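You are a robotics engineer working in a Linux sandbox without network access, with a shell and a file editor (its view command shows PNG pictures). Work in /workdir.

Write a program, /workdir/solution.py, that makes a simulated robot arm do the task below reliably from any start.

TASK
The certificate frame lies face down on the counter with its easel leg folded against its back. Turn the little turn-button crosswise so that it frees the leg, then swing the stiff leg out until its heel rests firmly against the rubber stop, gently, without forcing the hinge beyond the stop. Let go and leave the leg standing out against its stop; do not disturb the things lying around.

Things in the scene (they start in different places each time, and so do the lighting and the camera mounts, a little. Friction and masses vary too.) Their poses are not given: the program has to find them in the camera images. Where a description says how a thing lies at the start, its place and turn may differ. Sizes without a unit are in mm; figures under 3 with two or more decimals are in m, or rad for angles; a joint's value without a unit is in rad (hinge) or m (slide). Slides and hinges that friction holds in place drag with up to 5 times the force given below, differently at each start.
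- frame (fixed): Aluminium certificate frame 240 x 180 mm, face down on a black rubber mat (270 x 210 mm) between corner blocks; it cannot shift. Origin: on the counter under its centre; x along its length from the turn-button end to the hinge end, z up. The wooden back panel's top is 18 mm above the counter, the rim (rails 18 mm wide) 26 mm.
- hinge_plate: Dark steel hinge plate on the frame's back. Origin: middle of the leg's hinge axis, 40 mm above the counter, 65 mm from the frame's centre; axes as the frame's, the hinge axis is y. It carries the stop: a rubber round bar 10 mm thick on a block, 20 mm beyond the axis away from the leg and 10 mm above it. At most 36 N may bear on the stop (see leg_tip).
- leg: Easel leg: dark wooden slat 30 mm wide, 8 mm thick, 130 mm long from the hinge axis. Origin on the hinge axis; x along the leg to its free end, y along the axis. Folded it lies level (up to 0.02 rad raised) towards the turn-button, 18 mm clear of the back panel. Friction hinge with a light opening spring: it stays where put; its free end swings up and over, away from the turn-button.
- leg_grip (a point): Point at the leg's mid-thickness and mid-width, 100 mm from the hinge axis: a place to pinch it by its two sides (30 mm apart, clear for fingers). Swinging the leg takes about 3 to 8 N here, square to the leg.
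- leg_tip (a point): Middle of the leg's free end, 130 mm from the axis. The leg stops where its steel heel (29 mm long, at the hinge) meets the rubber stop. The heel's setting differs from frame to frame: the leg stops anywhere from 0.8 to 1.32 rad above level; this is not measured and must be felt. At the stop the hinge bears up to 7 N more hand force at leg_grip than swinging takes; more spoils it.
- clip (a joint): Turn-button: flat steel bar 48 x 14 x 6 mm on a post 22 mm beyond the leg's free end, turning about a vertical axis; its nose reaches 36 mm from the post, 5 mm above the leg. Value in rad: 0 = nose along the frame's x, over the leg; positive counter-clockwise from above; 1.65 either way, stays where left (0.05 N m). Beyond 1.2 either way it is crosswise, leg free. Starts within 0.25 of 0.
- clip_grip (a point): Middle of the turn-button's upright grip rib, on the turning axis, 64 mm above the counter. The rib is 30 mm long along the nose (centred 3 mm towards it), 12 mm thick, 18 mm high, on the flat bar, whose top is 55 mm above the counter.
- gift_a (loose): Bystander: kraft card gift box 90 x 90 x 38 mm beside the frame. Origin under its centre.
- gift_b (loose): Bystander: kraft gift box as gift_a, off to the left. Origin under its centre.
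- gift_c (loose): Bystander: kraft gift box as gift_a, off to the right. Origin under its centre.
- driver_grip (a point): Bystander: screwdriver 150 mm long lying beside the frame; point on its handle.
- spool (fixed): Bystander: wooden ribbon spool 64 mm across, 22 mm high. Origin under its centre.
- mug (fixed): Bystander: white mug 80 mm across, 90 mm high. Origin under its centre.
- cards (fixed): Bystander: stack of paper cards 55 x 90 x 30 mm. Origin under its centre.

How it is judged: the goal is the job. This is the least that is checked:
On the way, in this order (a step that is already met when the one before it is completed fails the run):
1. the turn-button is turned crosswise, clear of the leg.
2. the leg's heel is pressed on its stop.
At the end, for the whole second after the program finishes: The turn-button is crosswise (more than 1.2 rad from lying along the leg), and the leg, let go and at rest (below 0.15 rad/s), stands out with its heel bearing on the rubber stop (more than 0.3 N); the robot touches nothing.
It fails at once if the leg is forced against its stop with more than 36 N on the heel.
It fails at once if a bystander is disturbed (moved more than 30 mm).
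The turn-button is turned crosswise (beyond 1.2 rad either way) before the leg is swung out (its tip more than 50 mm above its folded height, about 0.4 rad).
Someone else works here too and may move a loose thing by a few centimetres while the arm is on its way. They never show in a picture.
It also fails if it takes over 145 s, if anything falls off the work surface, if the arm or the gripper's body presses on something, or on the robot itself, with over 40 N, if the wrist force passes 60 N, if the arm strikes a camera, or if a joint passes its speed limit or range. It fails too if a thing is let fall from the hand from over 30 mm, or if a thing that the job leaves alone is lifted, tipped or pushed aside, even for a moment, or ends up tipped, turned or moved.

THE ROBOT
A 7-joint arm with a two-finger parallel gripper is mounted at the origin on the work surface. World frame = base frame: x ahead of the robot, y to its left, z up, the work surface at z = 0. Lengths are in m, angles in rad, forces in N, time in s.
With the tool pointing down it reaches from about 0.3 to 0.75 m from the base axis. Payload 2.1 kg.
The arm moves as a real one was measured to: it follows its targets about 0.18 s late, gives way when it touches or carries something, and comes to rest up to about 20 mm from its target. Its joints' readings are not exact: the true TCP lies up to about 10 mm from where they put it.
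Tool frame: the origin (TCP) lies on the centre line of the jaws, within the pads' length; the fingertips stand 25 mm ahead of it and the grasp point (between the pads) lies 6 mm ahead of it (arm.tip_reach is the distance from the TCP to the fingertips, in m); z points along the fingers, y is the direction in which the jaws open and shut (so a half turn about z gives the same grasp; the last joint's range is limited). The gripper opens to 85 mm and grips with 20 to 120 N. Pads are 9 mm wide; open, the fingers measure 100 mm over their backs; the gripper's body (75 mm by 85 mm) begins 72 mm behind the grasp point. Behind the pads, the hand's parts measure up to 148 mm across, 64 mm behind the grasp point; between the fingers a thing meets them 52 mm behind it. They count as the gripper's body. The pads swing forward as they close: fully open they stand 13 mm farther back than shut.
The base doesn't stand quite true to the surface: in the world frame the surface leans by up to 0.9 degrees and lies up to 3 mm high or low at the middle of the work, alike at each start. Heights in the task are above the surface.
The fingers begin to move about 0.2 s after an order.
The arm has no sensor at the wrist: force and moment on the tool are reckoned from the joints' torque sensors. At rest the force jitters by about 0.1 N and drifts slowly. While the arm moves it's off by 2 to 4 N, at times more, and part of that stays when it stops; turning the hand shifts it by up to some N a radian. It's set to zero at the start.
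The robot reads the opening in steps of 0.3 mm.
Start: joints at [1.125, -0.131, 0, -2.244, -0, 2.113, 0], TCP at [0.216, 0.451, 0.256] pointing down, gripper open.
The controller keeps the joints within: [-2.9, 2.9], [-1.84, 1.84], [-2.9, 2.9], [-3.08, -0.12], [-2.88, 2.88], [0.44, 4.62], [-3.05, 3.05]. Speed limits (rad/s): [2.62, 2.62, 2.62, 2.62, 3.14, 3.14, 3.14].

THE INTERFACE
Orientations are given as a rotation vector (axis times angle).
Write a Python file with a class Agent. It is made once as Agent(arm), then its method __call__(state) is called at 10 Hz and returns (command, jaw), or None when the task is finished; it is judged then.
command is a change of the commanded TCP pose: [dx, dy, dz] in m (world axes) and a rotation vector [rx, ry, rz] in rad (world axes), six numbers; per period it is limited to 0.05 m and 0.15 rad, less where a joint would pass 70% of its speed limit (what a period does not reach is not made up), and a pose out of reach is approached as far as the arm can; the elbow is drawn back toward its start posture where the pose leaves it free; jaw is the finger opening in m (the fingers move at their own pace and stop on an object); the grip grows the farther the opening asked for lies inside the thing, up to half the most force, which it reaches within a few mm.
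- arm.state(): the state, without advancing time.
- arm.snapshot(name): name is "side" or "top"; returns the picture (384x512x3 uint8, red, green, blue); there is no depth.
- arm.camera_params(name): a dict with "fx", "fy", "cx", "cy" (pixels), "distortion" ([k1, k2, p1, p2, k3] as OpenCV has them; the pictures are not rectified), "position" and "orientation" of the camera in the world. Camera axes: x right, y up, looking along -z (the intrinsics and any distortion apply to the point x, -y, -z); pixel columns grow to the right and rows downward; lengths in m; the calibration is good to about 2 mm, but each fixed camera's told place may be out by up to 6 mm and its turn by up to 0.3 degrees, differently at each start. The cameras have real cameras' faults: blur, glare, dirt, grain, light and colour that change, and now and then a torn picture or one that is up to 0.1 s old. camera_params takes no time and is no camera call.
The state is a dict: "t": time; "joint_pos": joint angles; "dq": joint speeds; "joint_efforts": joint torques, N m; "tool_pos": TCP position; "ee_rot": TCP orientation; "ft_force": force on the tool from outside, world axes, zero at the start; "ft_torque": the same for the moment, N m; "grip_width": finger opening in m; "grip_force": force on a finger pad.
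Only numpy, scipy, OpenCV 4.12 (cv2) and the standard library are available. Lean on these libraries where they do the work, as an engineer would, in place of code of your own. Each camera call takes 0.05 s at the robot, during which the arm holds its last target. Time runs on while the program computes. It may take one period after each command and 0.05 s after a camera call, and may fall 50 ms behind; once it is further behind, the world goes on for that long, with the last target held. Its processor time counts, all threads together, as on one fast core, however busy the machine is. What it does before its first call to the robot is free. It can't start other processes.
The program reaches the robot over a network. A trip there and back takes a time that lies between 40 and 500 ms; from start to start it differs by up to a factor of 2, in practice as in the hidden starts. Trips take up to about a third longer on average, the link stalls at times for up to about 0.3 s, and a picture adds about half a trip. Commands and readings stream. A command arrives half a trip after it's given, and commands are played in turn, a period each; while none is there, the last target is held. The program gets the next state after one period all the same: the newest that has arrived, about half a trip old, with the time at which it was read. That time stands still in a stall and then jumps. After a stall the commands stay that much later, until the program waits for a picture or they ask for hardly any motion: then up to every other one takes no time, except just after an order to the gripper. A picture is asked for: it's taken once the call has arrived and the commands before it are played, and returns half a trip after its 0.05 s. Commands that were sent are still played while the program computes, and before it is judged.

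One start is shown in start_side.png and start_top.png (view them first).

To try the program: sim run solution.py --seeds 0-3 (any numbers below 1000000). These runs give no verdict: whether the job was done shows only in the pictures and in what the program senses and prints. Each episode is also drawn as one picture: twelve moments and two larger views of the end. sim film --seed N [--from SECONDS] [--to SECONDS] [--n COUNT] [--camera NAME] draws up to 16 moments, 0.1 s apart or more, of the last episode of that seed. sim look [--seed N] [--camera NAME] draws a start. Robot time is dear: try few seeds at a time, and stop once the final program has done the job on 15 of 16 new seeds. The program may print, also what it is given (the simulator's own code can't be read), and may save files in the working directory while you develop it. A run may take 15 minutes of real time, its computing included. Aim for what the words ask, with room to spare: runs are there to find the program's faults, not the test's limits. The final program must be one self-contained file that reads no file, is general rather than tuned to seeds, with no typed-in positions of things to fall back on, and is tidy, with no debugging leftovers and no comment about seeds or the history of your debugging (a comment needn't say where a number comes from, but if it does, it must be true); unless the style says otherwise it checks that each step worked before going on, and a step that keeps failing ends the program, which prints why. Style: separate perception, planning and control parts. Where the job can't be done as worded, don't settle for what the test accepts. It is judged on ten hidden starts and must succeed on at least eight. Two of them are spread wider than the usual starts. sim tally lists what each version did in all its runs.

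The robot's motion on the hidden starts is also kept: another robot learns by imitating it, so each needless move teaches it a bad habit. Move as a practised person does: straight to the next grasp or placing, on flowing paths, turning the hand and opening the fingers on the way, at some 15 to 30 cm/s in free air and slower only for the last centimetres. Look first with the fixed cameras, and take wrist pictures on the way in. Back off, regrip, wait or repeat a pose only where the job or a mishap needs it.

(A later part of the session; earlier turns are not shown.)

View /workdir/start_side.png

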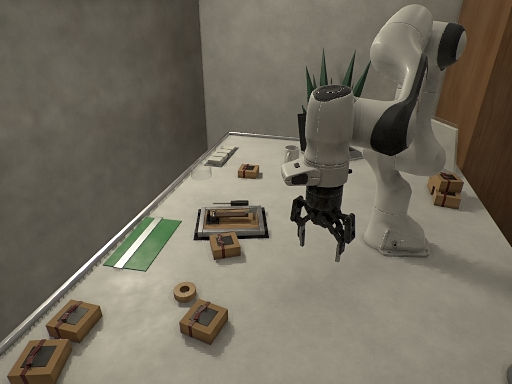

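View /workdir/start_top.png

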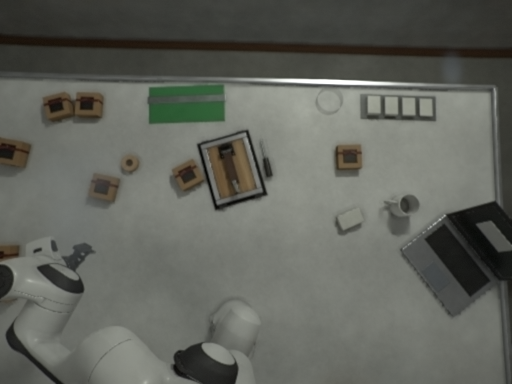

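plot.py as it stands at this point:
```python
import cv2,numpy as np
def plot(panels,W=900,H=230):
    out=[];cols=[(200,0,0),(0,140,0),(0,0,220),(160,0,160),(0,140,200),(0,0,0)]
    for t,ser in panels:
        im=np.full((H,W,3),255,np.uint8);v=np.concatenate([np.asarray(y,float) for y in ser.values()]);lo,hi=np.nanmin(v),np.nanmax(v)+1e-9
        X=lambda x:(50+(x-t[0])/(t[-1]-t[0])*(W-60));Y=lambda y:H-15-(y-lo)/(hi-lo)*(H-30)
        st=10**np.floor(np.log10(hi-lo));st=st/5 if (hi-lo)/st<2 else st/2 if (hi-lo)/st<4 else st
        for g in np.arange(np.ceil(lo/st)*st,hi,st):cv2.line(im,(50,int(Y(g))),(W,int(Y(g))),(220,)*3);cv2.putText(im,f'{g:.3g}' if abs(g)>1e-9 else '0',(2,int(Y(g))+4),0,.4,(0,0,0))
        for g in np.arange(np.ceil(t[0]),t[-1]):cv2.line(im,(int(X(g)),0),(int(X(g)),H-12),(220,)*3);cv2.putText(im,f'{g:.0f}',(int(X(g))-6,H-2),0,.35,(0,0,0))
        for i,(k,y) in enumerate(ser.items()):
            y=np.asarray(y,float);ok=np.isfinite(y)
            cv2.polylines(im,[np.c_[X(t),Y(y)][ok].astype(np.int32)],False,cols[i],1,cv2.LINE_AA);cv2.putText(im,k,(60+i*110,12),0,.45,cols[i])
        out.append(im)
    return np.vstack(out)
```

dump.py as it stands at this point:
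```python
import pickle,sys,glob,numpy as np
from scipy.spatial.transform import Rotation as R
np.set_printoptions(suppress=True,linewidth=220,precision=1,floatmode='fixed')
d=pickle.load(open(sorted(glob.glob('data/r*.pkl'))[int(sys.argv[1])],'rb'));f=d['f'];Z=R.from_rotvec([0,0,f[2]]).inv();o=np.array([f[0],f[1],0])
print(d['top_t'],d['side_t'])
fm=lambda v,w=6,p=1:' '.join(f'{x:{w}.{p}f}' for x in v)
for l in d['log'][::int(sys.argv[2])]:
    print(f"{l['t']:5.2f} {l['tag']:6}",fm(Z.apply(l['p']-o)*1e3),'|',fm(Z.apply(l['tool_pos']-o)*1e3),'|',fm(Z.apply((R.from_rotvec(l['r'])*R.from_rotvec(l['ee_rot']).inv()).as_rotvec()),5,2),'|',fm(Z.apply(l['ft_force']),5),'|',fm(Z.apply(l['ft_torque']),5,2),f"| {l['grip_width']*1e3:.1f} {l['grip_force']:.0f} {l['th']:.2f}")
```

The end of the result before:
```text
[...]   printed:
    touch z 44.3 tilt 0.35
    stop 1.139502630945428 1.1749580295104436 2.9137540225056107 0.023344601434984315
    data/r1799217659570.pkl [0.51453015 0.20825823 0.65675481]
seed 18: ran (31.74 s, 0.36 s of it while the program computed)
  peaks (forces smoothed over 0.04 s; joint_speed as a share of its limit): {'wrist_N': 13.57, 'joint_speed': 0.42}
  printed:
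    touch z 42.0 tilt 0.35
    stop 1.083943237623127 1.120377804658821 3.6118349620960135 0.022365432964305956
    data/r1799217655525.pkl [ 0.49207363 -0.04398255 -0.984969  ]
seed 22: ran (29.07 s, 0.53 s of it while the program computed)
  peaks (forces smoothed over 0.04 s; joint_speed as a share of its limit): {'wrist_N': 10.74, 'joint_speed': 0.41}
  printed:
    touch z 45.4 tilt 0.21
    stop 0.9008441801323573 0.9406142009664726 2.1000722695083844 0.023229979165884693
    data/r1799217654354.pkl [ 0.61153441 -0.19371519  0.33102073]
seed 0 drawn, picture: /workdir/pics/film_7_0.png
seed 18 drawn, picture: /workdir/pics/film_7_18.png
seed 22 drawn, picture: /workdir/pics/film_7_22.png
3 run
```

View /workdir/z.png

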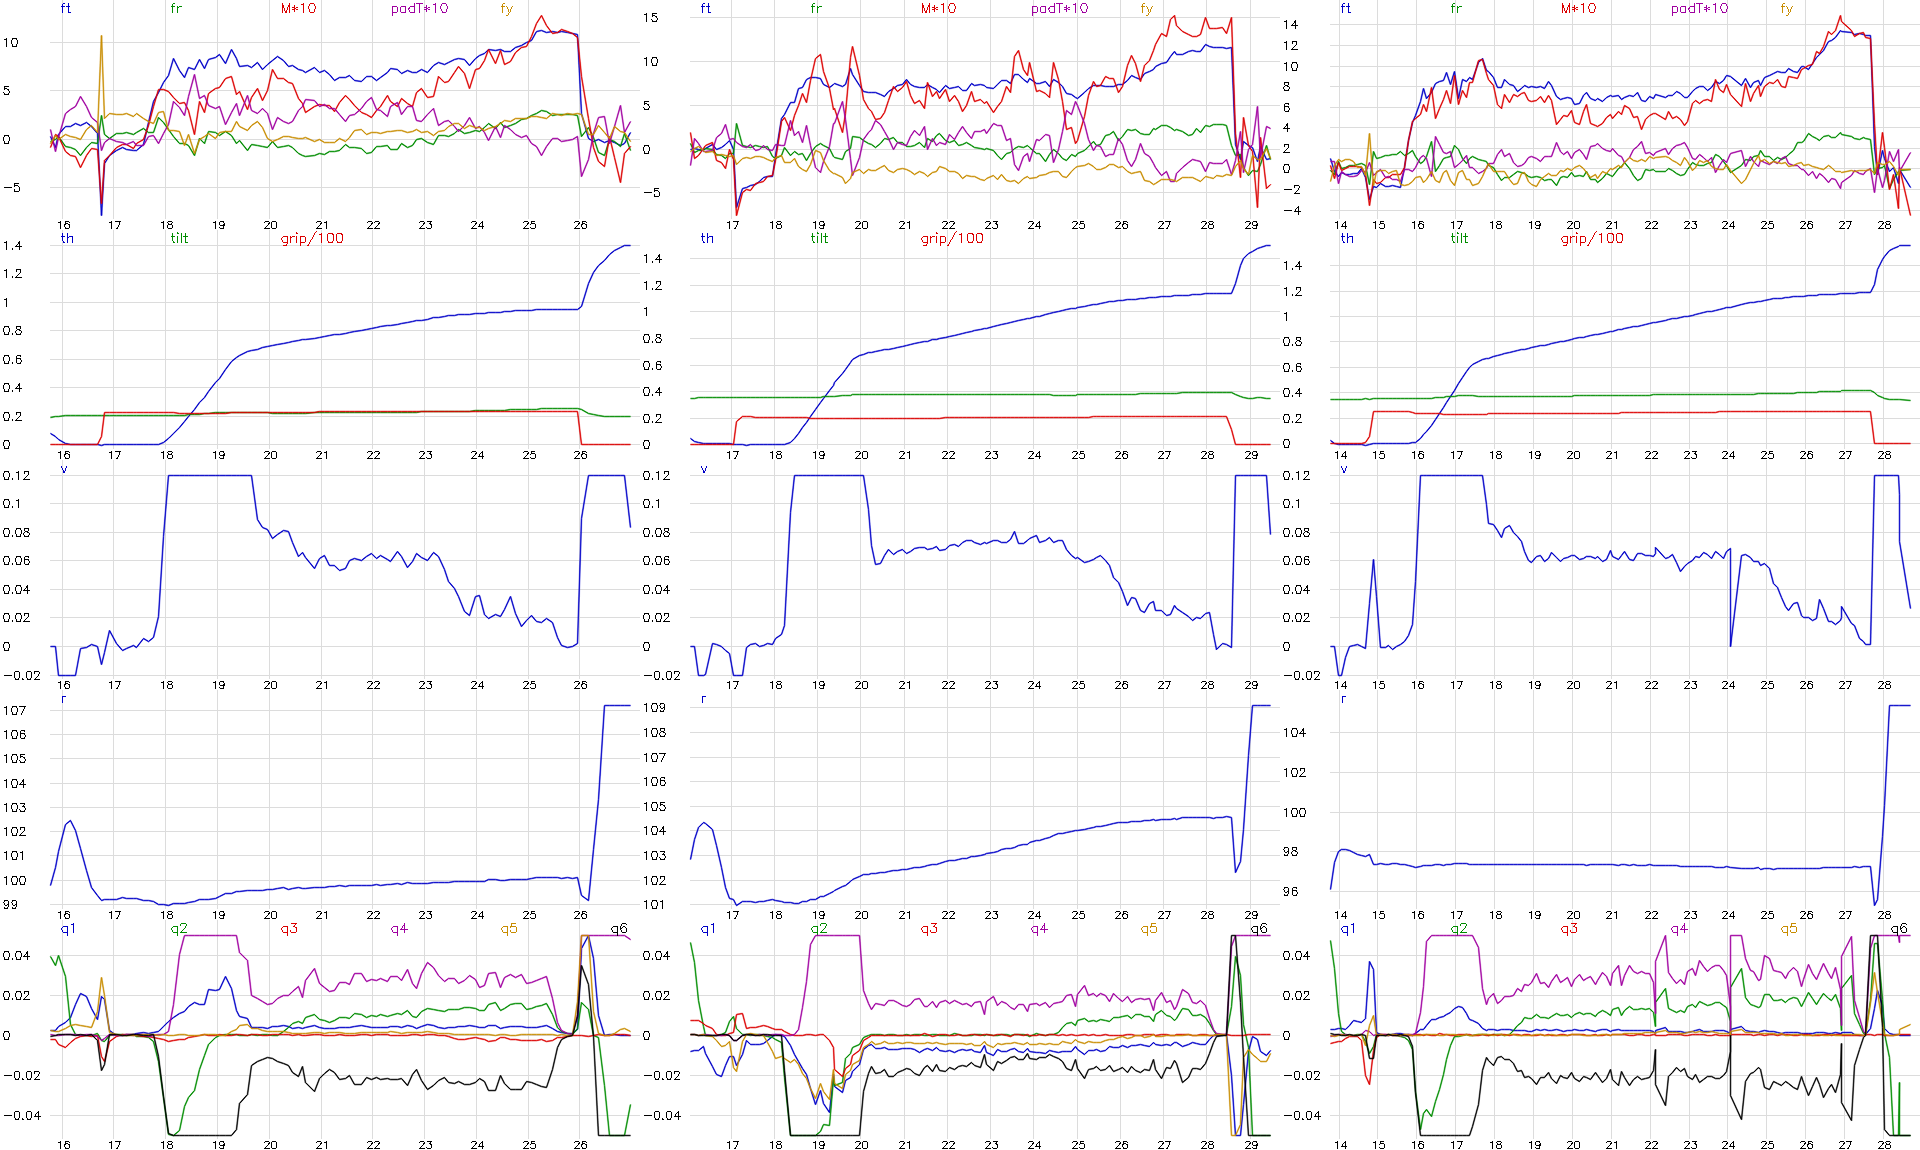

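```bash
cd /workdir; cat > an2.py <<'E'
import pickle,sys,glob,numpy as np,cv2
from scipy.spatial.transform import Rotation as R
from plot import plot
ims=[]
for a in sys.argv[1:]:
    d=pickle.load(open(sorted(glob.glob('data/r*.pkl'))[int(a)],'rb'));f=d['f'];Z=R.from_rotvec([0,0,f[2]]).inv();o=np.array([f[0],f[1],0])
    L=d['log'];i0=[l['tag'] for l in L].index('swing');L=L[i0:]
    g=lambda k:np.array([l[k] for l in L]);t=g('t')
    rot=Z*R.from_rotvec(g('ee_rot'));z=rot.apply([0,0,1]);tcp=Z.apply(g('tool_pos')-o);p=tcp+.011*z
    F=Z.apply(g('ft_force'));T=Z.apply(g('ft_torque'))
    h=p[0].copy();h[0]=.065;q=p-h;th=np.arctan2(q[:,2],-q[:,0])
    c=Z.apply(g('p')-o)-tcp[0]+p[0]-h;thc=np.arctan2(c[:,2],-c[:,0])
    ft=-(F[:,0]*np.sin(th)+F[:,2]*np.cos(th));ref=tcp-.2734*z;M=-(T+np.cross(ref-h,F))[:,1]
    tilt=np.arctan2(-z[:,0],-z[:,2]);v=np.r_[0,0,(th[2:]-th[:-2])/(t[2:]-t[:-2]+1e-6)];vc=np.r_[0,np.diff(thc)*10]
    m=(th>.66)&((g('grip_force')>10).cumprod()>0)
    ims.append(plot([(t[m],{'ft':ft[m],'M':M[m]*10}),(t[m],{'tilt':tilt[m]}),(t[m],{'v':np.clip(v[m],-.01,.1),'vc':np.clip(vc[m],-.01,.1)}),(t[m],{'lag':(thc-th)[m]}),(t[m],{'th':th[m]})],W=640))
    print(d['top_t'],d['side_t'])
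cv2.imwrite('z.png',np.hstack(ims))
E
python3 an2.py -3 -2 -1; python3 dump.py -2 2 | head -75
```

View /workdir/z.png

View /workdir/pics/film_7_18.png

```text
0.3833 27.6083
0.5083 30.1917
0.4 29.2417
0.5083 30.1917
 0.00 grasp_button -560.6   42.6  253.5 | -565.2   43.0  253.5 |  0.00 -0.00 -0.01 |   0.0   0.0   0.0 | -0.01  0.01  0.00 | 85.3 0 0.00
 1.76 grasp_button -523.4   39.3  253.3 | -565.3   43.1  253.5 |  0.00 -0.00 -0.09 |  -0.2  -0.2  -0.1 | -0.00 -0.00 -0.02 | 85.3 0 0.00
 1.94 grasp_button -467.6   34.3  252.8 | -565.3   43.1  253.5 |  0.00 -0.00 -0.21 |  -0.1  -0.1   0.1 | -0.01  0.00 -0.01 | 85.3 0 0.00
 2.14 grasp_button -411.9   29.3  251.7 | -565.3   43.1  253.6 |  0.00 -0.00 -0.35 |  -0.2  -0.1  -0.1 |  0.00 -0.00 -0.02 | 85.3 0 0.00
 2.30 grasp_button -356.1   24.3  250.0 | -562.6   43.8  252.8 |  0.00 -0.00 -0.51 |  -0.9  -1.7   0.3 | -0.03  0.10  0.10 | 75.9 0 0.00
 2.52 grasp_button -300.4   19.3  247.1 | -526.2   46.9  247.6 |  0.02 -0.00 -0.61 |  -2.2  -0.2  -0.8 |  0.12  0.06 -0.09 | 69.9 0 0.00
 2.74 grasp_button -245.4   14.4  242.6 | -461.9   45.7  248.4 |  0.02 -0.01 -0.71 |   2.9   0.6   0.1 |  0.05 -0.18  0.15 | 69.9 0 0.00
 2.92 grasp_button -196.3   10.0  236.0 | -434.5   39.3  250.8 |  0.01 -0.02 -0.90 |   0.4   0.7  -0.2 |  0.08  0.01  0.04 | 69.9 0 0.00
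 3.17 grasp_button -158.6    6.7  227.7 | -381.6   34.0  247.8 |  0.02 -0.01 -1.00 |   0.6   1.1   0.2 |  0.01  0.09  0.04 | 69.9 0 0.00
 3.36 grasp_button -131.3    4.2  217.9 | -322.4   29.0  245.8 |  0.02 -0.02 -1.09 |   0.5   0.6  -0.3 |  0.08 -0.06 -0.01 | 69.9 0 0.00
 3.55 grasp_button -111.6    2.5  205.6 | -268.2   21.4  243.3 |  0.02 -0.02 -1.15 |  -0.1   0.8   1.2 | -0.01  0.14 -0.16 | 69.9 0 0.00
 3.73 grasp_button  -93.9    0.9  177.2 | -221.4   14.4  239.9 |  0.01 -0.02 -1.07 |   0.8   0.5   0.7 |  0.04  0.10 -0.04 | 69.9 0 0.00
 3.95 grasp_button  -85.0    0.1  137.0 | -176.0    6.3  235.6 | -0.00 -0.01 -0.81 |   0.5   0.8  -0.1 |  0.05 -0.11 -0.23 | 69.9 0 0.00
 4.10 grasp_button  -84.1   -0.0  109.2 | -151.5    2.2  228.4 |  0.00 -0.01 -0.62 |   1.9   1.4   0.3 |  0.07 -0.03 -0.27 | 69.9 0 0.00
 4.37 grasp_button  -84.0   -0.0   92.3 | -118.9   -3.3  211.4 |  0.01  0.00 -0.28 |   1.5   1.8   0.3 |  0.11 -0.01 -0.41 | 69.9 0 0.00
 4.57 grasp_button  -84.0   -0.0   84.1 | -100.5   -3.1  193.5 |  0.01  0.01 -0.10 |   0.8   0.9  -0.0 | -0.01 -0.13 -0.20 | 69.9 0 0.00
 4.75 grasp_button  -84.0   -0.0   83.0 |  -87.7   -2.1  161.6 |  0.00  0.01 -0.04 |   2.3  -0.4   0.1 |  0.08 -0.07 -0.20 | 69.9 0 0.00
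 4.96 grasp_button  -84.2    1.2   83.0 |  -83.9   -2.8  121.4 |  0.01  0.01 -0.02 |   3.3   1.2  -1.4 | -0.01 -0.15 -0.57 | 69.9 0 0.00
 5.12 grasp_button  -83.9    1.7   83.0 |  -84.6   -2.2  101.0 |  0.02  0.01 -0.01 |   2.1   0.4   0.3 |  0.21  0.05 -0.32 | 69.9 0 0.00
 5.35 grasp_button  -83.6    1.7   83.0 |  -84.6   -1.6   87.8 |  0.02  0.01 -0.01 |   4.2   1.6   0.1 |  0.20 -0.01 -0.71 | 69.9 0 0.00
 5.54 grasp_button  -83.6    1.7   83.0 |  -84.3   -1.6   84.4 |  0.02  0.01 -0.00 |   3.9   1.1  -0.1 |  0.15 -0.03 -0.66 | 69.9 0 0.00
 5.76 grasp_button  -83.6    1.7   83.0 |  -84.5   -1.2   84.4 |  0.02  0.01 -0.00 |   3.7   1.3  -0.5 |  0.07 -0.09 -0.63 | 58.6 0 0.00
 5.92 grasp_button  -83.6    1.7   83.0 |  -84.9   -1.0   84.4 |  0.02  0.01 -0.01 |   2.9   0.8  -0.3 |  0.08 -0.08 -0.49 | 38.3 0 0.00
 6.14 grasp_button  -83.6    1.7   83.0 |  -84.8   -2.3   84.1 |  0.02  0.01 -0.00 |  -1.8  -4.9  22.2 | -1.24  1.70 -0.47 | 13.2 28 0.00
 6.37 turn_button  -84.9   -2.3   84.6 |  -84.9   -2.3   84.6 |  0.02  0.01  0.09 |   1.5  -2.6   4.8 | -0.82  0.27 -0.41 | 10.8 57 0.00
 6.56 turn_button  -84.9   -2.3   84.6 |  -84.8   -2.4   84.6 |  0.02  0.01  0.32 |   1.6  -2.5   5.5 | -0.87  0.23 -0.40 | 10.8 57 0.00
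 6.76 turn_button  -84.9   -2.3   84.6 |  -84.9   -2.4   84.6 |  0.02  0.01  0.58 |   1.7  -2.9   6.3 | -0.88  0.24 -0.40 | 10.8 57 0.00
 6.95 turn_button  -84.9   -2.3   84.6 |  -84.9   -2.4   84.6 |  0.02  0.01  0.84 |   1.4  -3.0   5.9 | -0.89  0.20 -0.40 | 10.8 57 0.00
 7.10 turn_button  -84.9   -2.3   84.6 |  -84.9   -2.4   84.6 |  0.01  0.02  1.09 |   1.9  -1.7   5.2 | -0.48  0.21 -0.55 | 10.8 54 0.00
 7.35 turn_button  -84.9   -2.3   84.6 |  -84.7   -2.9   84.6 |  0.01  0.02  1.16 |   0.9  -2.2   5.1 | -0.45  0.25 -0.57 | 10.5 52 0.00
 7.55 turn_button  -84.9   -2.3   84.6 |  -84.3   -3.6   84.6 |  0.02  0.01  1.06 |   0.5  -1.8   3.9 | -0.86  0.07 -0.67 | 10.5 53 0.00
 7.76 turn_button  -84.9   -2.3   84.6 |  -83.7   -4.3   84.6 |  0.02  0.01  0.81 |   1.1  -2.3   5.9 | -0.73  0.35 -0.51 | 10.5 53 0.00
 7.94 turn_button  -84.9   -2.3   84.6 |  -83.0   -4.8   84.6 |  0.02  0.01  0.57 |   0.3  -2.2   5.2 | -0.82  0.14 -0.41 | 10.3 53 0.00
 8.17 turn_button  -84.9   -2.3   84.6 |  -82.2   -5.2   84.7 |  0.02  0.01  0.28 |   0.7  -0.8   2.7 | -0.61 -0.38 -0.40 | 10.3 54 0.00
 8.32 turn_button  -84.9   -2.3   84.6 |  -81.7   -5.3   84.7 |  0.02  0.01  0.13 |   2.5  -0.2   1.3 | -0.56 -0.53 -0.32 | 10.3 54 0.00
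 8.54 turn_button  -84.9   -2.3   84.6 |  -81.3   -5.3   84.7 |  0.02  0.00  0.04 |   2.0  -0.5   1.6 | -0.66 -0.67 -0.31 | 10.3 54 0.00
 8.74 grasp_leg  -84.4   -1.2   97.4 |  -81.3   -5.3   84.7 |  0.01  0.01 -0.01 |   1.9  -1.0   1.6 | -0.68 -0.74 -0.31 | 10.3 54 0.00
 8.96 grasp_leg  -79.6   -0.7  117.7 |  -81.3   -5.3   84.7 | -0.02  0.04 -0.20 |   2.3  -0.9   1.3 | -0.68 -0.76 -0.24 | 10.3 54 0.00
 9.14 grasp_leg  -73.1   -0.7  128.2 |  -81.2   -5.3   84.7 | -0.06  0.09 -0.45 |   2.3  -1.0   1.5 | -0.68 -0.78 -0.25 | 10.3 54 0.00
 9.35 grasp_leg  -65.7   -0.9  134.9 |  -83.7   -3.8   84.6 | -0.11  0.13 -0.71 |   0.9   0.3   1.3 | -0.09  0.21  0.08 | 37.3 0 0.00
 9.57 grasp_leg  -58.4   -1.6  137.9 |  -85.6   -2.1   85.6 | -0.16  0.18 -0.96 |   1.1  -0.2   0.1 | -0.03  0.10  0.16 | 69.1 0 0.00
 9.74 grasp_leg  -53.1   -1.8  138.0 |  -83.5   -3.0   96.8 | -0.19  0.21 -1.12 |  -0.3  -1.1  -0.8 |  0.05 -0.04  0.10 | 69.9 0 0.00
 9.93 grasp_leg  -46.4   -2.0  128.9 |  -78.6   -2.6  115.5 | -0.20  0.21 -1.13 |   0.6   1.4   1.3 |  0.05  0.05 -0.16 | 69.9 0 0.00
10.16 grasp_leg  -39.5   -2.2  100.5 |  -72.1   -4.1  131.8 | -0.16  0.18 -0.91 |   0.9   1.6  -0.5 |  0.10 -0.28 -0.28 | 69.9 0 0.00
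10.34 grasp_leg  -36.9   -1.5   77.0 |  -65.8   -5.9  138.2 | -0.12  0.14 -0.68 |   0.1   2.5   0.6 |  0.09 -0.16 -0.44 | 69.9 0 0.00
10.57 grasp_leg  -33.2   -1.0   63.8 |  -58.2   -6.4  138.0 | -0.07  0.09 -0.40 |   0.8   2.0  -0.2 |  0.05 -0.36 -0.36 | 69.9 0 0.00
10.77 grasp_leg  -31.5   -1.0   57.6 |  -51.8   -6.1  132.6 | -0.03  0.05 -0.17 |   1.8   1.9   0.4 |  0.05 -0.41 -0.41 | 69.9 0 0.00
10.95 grasp_leg  -31.5   -1.0   56.9 |  -47.2   -9.1  117.0 | -0.01  0.02 -0.06 |   1.7   1.4   1.3 |  0.15 -0.31 -0.36 | 69.9 0 0.00
11.15 grasp_leg  -31.5   -1.0   56.9 |  -42.5  -10.8   88.8 |  0.01  0.01 -0.02 |   1.5   0.4  -0.6 |  0.05 -0.47 -0.23 | 69.9 0 0.00
11.36 grasp_leg  -31.5   -1.0   56.9 |  -40.0  -10.2   67.3 |  0.02  0.01 -0.01 |   1.2   1.1  -0.8 |  0.03 -0.50 -0.25 | 69.9 0 0.00
11.53 grasp_leg  -31.5   -1.0   55.7 |  -37.2   -9.2   59.5 |  0.02  0.01 -0.01 |   1.2   0.5  -0.7 |  0.05 -0.52 -0.22 | 69.9 0 0.00
11.77 grasp_leg  -31.5   -1.0   53.3 |  -36.1   -8.5   57.3 |  0.02  0.01 -0.01 |   1.4   1.0   0.8 |  0.17 -0.37 -0.29 | 69.9 0 0.00
11.94 grasp_leg  -31.5   -1.0   50.9 |  -36.3   -7.7   57.6 |  0.02  0.01 -0.01 |   1.5   0.6   0.4 |  0.15 -0.39 -0.28 | 69.9 0 0.00
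12.16 grasp_leg  -31.5   -1.0   48.5 |  -36.6   -7.2   57.6 |  0.02  0.01 -0.01 |   1.4   0.4   0.4 |  0.14 -0.40 -0.25 | 69.9 0 0.00
12.30 grasp_leg  -31.5   -1.0   46.1 |  -36.6   -6.9   57.7 |  0.02  0.00 -0.01 |   1.6   0.7  -0.0 |  0.05 -0.45 -0.27 | 69.9 0 0.00
12.55 grasp_leg  -31.5   -1.0   43.7 |  -36.5   -6.4   56.6 |  0.01  0.00 -0.01 |   0.9   1.1   0.5 |  0.14 -0.40 -0.21 | 69.9 0 0.00
12.72 grasp_leg  -31.5   -1.0   41.3 |  -36.6   -6.2   54.4 |  0.01  0.00 -0.00 |   0.7   1.2  -0.3 |  0.03 -0.49 -0.22 | 69.9 0 0.00
12.96 grasp_leg  -31.5   -1.0   38.9 |  -36.8   -6.1   51.3 |  0.01  0.00 -0.00 |   2.1   1.6   0.7 |  0.14 -0.35 -0.46 | 69.9 0 0.00
13.17 grasp_leg  -31.5   -1.0   36.5 |  -36.9   -6.0   48.8 |  0.01  0.00 -0.00 |   2.2   1.0   0.8 |  0.19 -0.34 -0.38 | 69.9 0 0.00
13.36 grasp_leg  -31.5   -1.0   34.1 |  -37.0   -5.9   46.6 |  0.01  0.00 -0.00 |   1.7  -0.1   0.8 |  0.18 -0.38 -0.17 | 69.9 0 0.00
13.57 grasp_leg  -31.5   -1.0   31.7 |  -37.1   -5.8   44.2 |  0.01  0.00 -0.00 |   1.7  -0.1   1.3 |  0.27 -0.31 -0.21 | 69.9 0 0.00
13.77 grasp_leg  -31.5   -1.0   29.3 |  -37.2   -5.6   42.1 |  0.01  0.00  0.00 |   1.4  -0.7   4.5 |  0.12  0.03 -0.12 | 69.9 2 0.00
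13.96 grasp_leg  -31.5   -1.0   26.9 |  -37.1   -5.6   42.1 |  0.01  0.00  0.00 |   0.8  -0.9   3.3 | -0.11  0.00 -0.07 | 69.9 1 0.00
14.16 grasp_leg  -31.5   -1.0   35.4 |  -37.2   -5.6   42.0 |  0.01 -0.00  0.00 |   1.4  -1.0   4.4 | -0.06  0.09 -0.12 | 69.9 2 0.00
14.35 grasp_leg  -31.5   -1.0   54.4 |  -37.2   -5.6   41.8 |  0.01 -0.00  0.00 |   1.5  -1.6   6.1 | -0.14  0.28 -0.12 | 69.9 3 0.00
14.52 grasp_leg  -31.5   -1.0   67.2 |  -37.2   -5.6   41.7 |  0.01 -0.00  0.00 |   1.6  -1.8   7.0 | -0.23  0.41 -0.09 | 69.9 3 0.00
14.77 grasp_leg  -31.5   -1.0   71.7 |  -37.2   -5.6   41.6 |  0.01 -0.00  0.00 |   1.3  -2.5   8.2 | -0.37  0.57 -0.00 | 69.9 4 0.00
14.96 grasp_leg  -31.5   -1.0   70.8 |  -37.2   -5.6   41.6 |  0.01 -0.00  0.01 |   1.2  -2.9   6.6 | -0.47  0.44  0.04 | 69.9 3 0.00
15.10 grasp_leg  -31.5   -1.0   63.1 |  -36.9   -5.2   42.2 |  0.01 -0.00  0.00 |   1.3  -1.0   0.8 |  0.08 -0.29 -0.15 | 69.9 0 0.00
15.36 grasp_leg  -31.5   -1.0   57.4 |  -33.8    0.9   52.5 | -0.01  0.00 -0.00 |   2.2   1.6  -1.0 | -0.11 -0.54 -0.43 | 69.9 0 0.00
15.57 grasp_leg  -31.5   -1.0   56.9 |  -32.8    1.9   63.4 | -0.01  0.01 -0.01 |   1.0   1.2   1.5 |  0.19 -0.31 -0.24 | 69.9 0 0.00
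15.74 grasp_leg  -31.5   -1.0   56.9 |  -32.3    2.0   65.4 | -0.01  0.01 -0.01 |   0.6   1.6   1.5 |  0.22 -0.32 -0.24 | 69.9 0 0.00
15.97 grasp_leg  -30.8   -4.0   56.9 |  -33.2    1.3   63.6 | -0.01  0.00 -0.01 |   0.4   1.8   1.5 |  0.20 -0.30 -0.29 | 69.9 0 0.00
16.15 grasp_leg  -29.7   -5.0   56.9 |  -34.8   -0.3   59.6 | -0.01 -0.00 -0.01 |   1.7   3.0   1.5 |  0.22 -0.25 -0.52 | 69.9 0 0.00
Exception ignored on flushing sys.stdout:
BrokenPipeError: [Errno 32] Broken pipe
```

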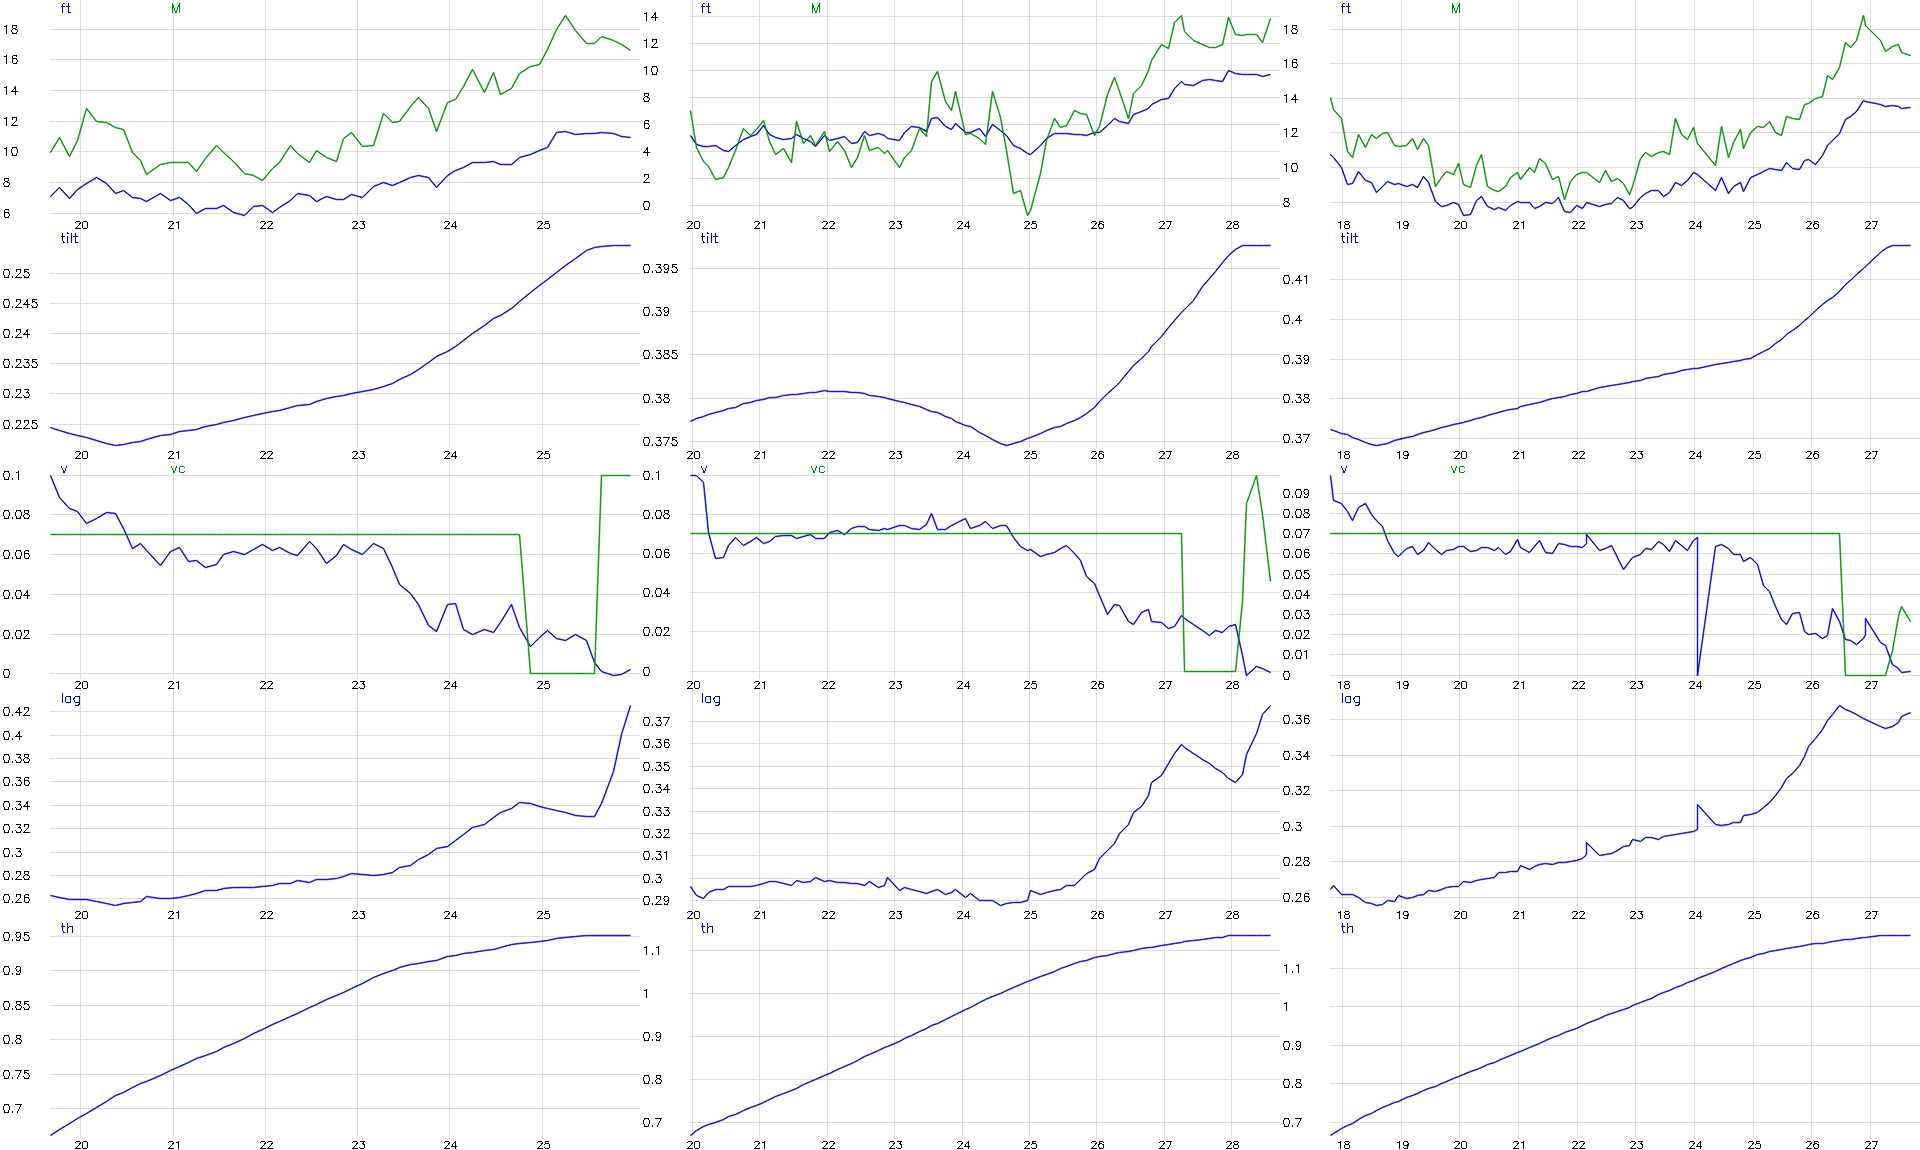

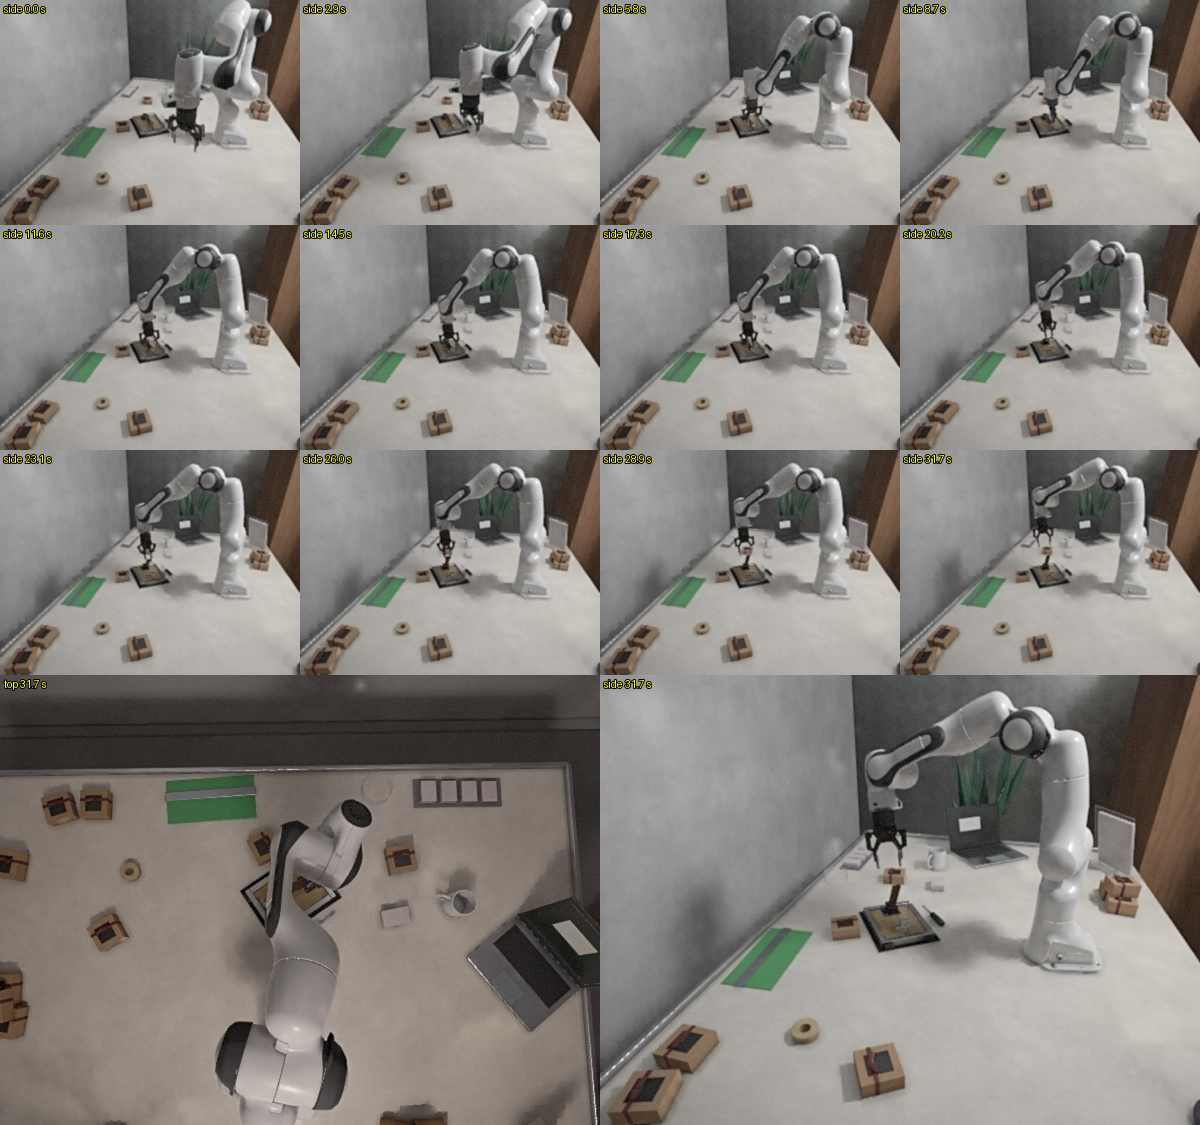

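```bash
cd /workdir; cat > lin.py <<'E'
import numpy as np,kin,pickle,glob
from scipy.spatial.transform import Rotation as R
from scipy.optimize import least_squares
Kq=np.diag([40,30,50,25,35,25,10.]);Kx=np.diag([400,400,400,15,15,15.])
def resp(q,yaw,th,stuck=()):
    Z=R.from_rotvec([0,0,yaw]);J0=kin.jac(q,0);J=kin.jac(q,.183);K=Kq+J0.T@Kx@J0
    for s in stuck:K[s,s]+=1e6
    C=J@np.linalg.inv(K)@J.T
    t=Z.apply([np.sin(th),0,np.cos(th)]);r=Z.apply([-np.cos(th),0,np.sin(th)]);y=Z.apply([0,1,0])
    B=np.array([np.r_[t,0,0,0],np.r_[r,0,0,0],np.r_[y,0,0,0],np.r_[0,0,0,t],np.r_[0,0,0,r]])
    w=np.linalg.solve(B@C@B.T,[-1e-3,0,0,0,0]);d=C@B.T@w
    return -w[0],d[3:]@y/-w[0]   # N/mm, flex per N
for fn,th in zip(sorted(glob.glob('data/r*.pkl'))[-4:],(1.,.93,1.12,1.17)):
    d=pickle.load(open(fn,'rb'));l=[l for l in d['log'] if l['tag'] in('swing','feel')][-1]
    print(np.round(resp(l['joint_pos'],d['f'][2],th),4))
for cx,cy,yaw in[(.48,0,0),(.55,0,0),(.64,-.1,0),(.5,0,-.95),(.55,.2,-.7),(.52,.2,.65)]:
  for tilt in(.05,.2,.35):
    row=[]
    for th in(.8,1.05,1.32):
        Z=R.from_rotvec([0,0,yaw]);g=np.array([cx,cy,0])+Z.apply([.065-.1*np.cos(th),0,.04+.1*np.sin(th)])
        Rt=Z*R.from_rotvec([0,tilt+.03,0])*R.from_rotvec([np.pi,0,0])
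        def f(q):
            T=kin.fk(q,.183);return np.r_[T[:3,3]-g,.3*(R.from_matrix(T[:3,:3])*Rt.inv()).as_rotvec(),.002*q[2]]
        q=least_squares(f,[0,.3,0,-2,0,2.3,0]).x
        row.append('k %.2f flex/N %.4f (q2 stuck %.2f %.4f)'%(*resp(q,yaw,th),*resp(q,yaw,th,(1,))))
    print(cx,cy,yaw,tilt,' | '.join(row))
E
python3 lin.py
```

```text
[0.3625 0.0058]
[0.4189 0.005 ]
[0.4409 0.0043]
[0.4069 0.0059]
0.48 0 0 0.05 k 0.36 flex/N 0.0052 (q2 stuck 0.49 0.0016) | k 0.33 flex/N 0.0063 (q2 stuck 0.33 0.0064) | k 0.35 flex/N 0.0062 (q2 stuck 0.48 0.0066)
0.48 0 0 0.2 k 0.39 flex/N 0.0046 (q2 stuck 0.50 0.0017) | k 0.35 flex/N 0.0059 (q2 stuck 0.35 0.0056) | k 0.35 flex/N 0.0064 (q2 stuck 0.40 0.0071)
0.48 0 0 0.35 k 0.43 flex/N 0.0041 (q2 stuck 0.52 0.0018) | k 0.39 flex/N 0.0054 (q2 stuck 0.40 0.0049) | k 0.37 flex/N 0.0063 (q2 stuck 0.39 0.0069)
0.55 0 0 0.05 k 0.35 flex/N 0.0052 (q2 stuck 0.44 0.0024) | k 0.33 flex/N 0.0063 (q2 stuck 0.34 0.0067) | k 0.36 flex/N 0.0063 (q2 stuck 0.49 0.0066)
0.55 0 0 0.2 k 0.39 flex/N 0.0047 (q2 stuck 0.46 0.0025) | k 0.36 flex/N 0.0060 (q2 stuck 0.36 0.0060) | k 0.36 flex/N 0.0065 (q2 stuck 0.42 0.0071)
0.55 0 0 0.35 k 0.43 flex/N 0.0043 (q2 stuck 0.49 0.0026) | k 0.40 flex/N 0.0056 (q2 stuck 0.40 0.0054) | k 0.39 flex/N 0.0065 (q2 stuck 0.42 0.0069)
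0.64 -0.1 0 0.05 k 0.36 flex/N 0.0053 (q2 stuck 0.39 0.0037) | k 0.35 flex/N 0.0064 (q2 stuck 0.36 0.0069) | k 0.38 flex/N 0.0066 (q2 stuck 0.49 0.0065)
0.64 -0.1 0 0.2 k 0.40 flex/N 0.0050 (q2 stuck 0.43 0.0037) | k 0.39 flex/N 0.0062 (q2 stuck 0.39 0.0064) | k 0.40 flex/N 0.0068 (q2 stuck 0.45 0.0069)
0.64 -0.1 0 0.35 k 0.45 flex/N 0.0047 (q2 stuck 0.48 0.0038) | k 0.45 flex/N 0.0060 (q2 stuck 0.45 0.0059) | k 0.50 flex/N 0.0067 (q2 stuck 0.50 0.0067)
0.5 0 -0.95 0.05 k 0.50 flex/N 0.0023 (q2 stuck 0.87 -0.0007) | k 0.44 flex/N 0.0033 (q2 stuck 0.44 0.0029) | k 0.41 flex/N 0.0039 (q2 stuck 0.58 0.0049)
0.5 0 -0.95 0.2 k 0.51 flex/N 0.0025 (q2 stuck 0.72 -0.0002) | k 0.44 flex/N 0.0036 (q2 stuck 0.45 0.0029) | k 0.40 flex/N 0.0045 (q2 stuck 0.46 0.0056)
0.5 0 -0.95 0.35 k 0.52 flex/N 0.0026 (q2 stuck 0.66 0.0002) | k 0.46 flex/N 0.0038 (q2 stuck 0.47 0.0029) | k 0.41 flex/N 0.0048 (q2 stuck 0.43 0.0056)
0.55 0.2 -0.7 0.05 k 0.47 flex/N 0.0026 (q2 stuck 0.77 -0.0005) | k 0.42 flex/N 0.0035 (q2 stuck 0.42 0.0032) | k 0.40 flex/N 0.0042 (q2 stuck 0.54 0.0052)
0.55 0.2 -0.7 0.2 k 0.49 flex/N 0.0027 (q2 stuck 0.65 0.0001) | k 0.44 flex/N 0.0038 (q2 stuck 0.44 0.0033) | k 0.40 flex/N 0.0047 (q2 stuck 0.46 0.0057)
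0.55 0.2 -0.7 0.35 k 0.51 flex/N 0.0027 (q2 stuck 0.61 0.0006) | k 0.46 flex/N 0.0038 (q2 stuck 0.47 0.0033) | k 0.42 flex/N 0.0049 (q2 stuck 0.45 0.0057)
0.52 0.2 0.65 0.05 k 0.37 flex/N 0.0049 (q2 stuck 0.45 0.0022) | k 0.34 flex/N 0.0060 (q2 stuck 0.35 0.0064) | k 0.36 flex/N 0.0061 (q2 stuck 0.49 0.0064)
0.52 0.2 0.65 0.2 k 0.40 flex/N 0.0046 (q2 stuck 0.47 0.0024) | k 0.37 flex/N 0.0058 (q2 stuck 0.37 0.0058) | k 0.37 flex/N 0.0064 (q2 stuck 0.42 0.0070)
0.52 0.2 0.65 0.35 k 0.44 flex/N 0.0042 (q2 stuck 0.50 0.0025) | k 0.41 flex/N 0.0055 (q2 stuck 0.41 0.0053) | k 0.40 flex/N 0.0064 (q2 stuck 0.42 0.0069)
```

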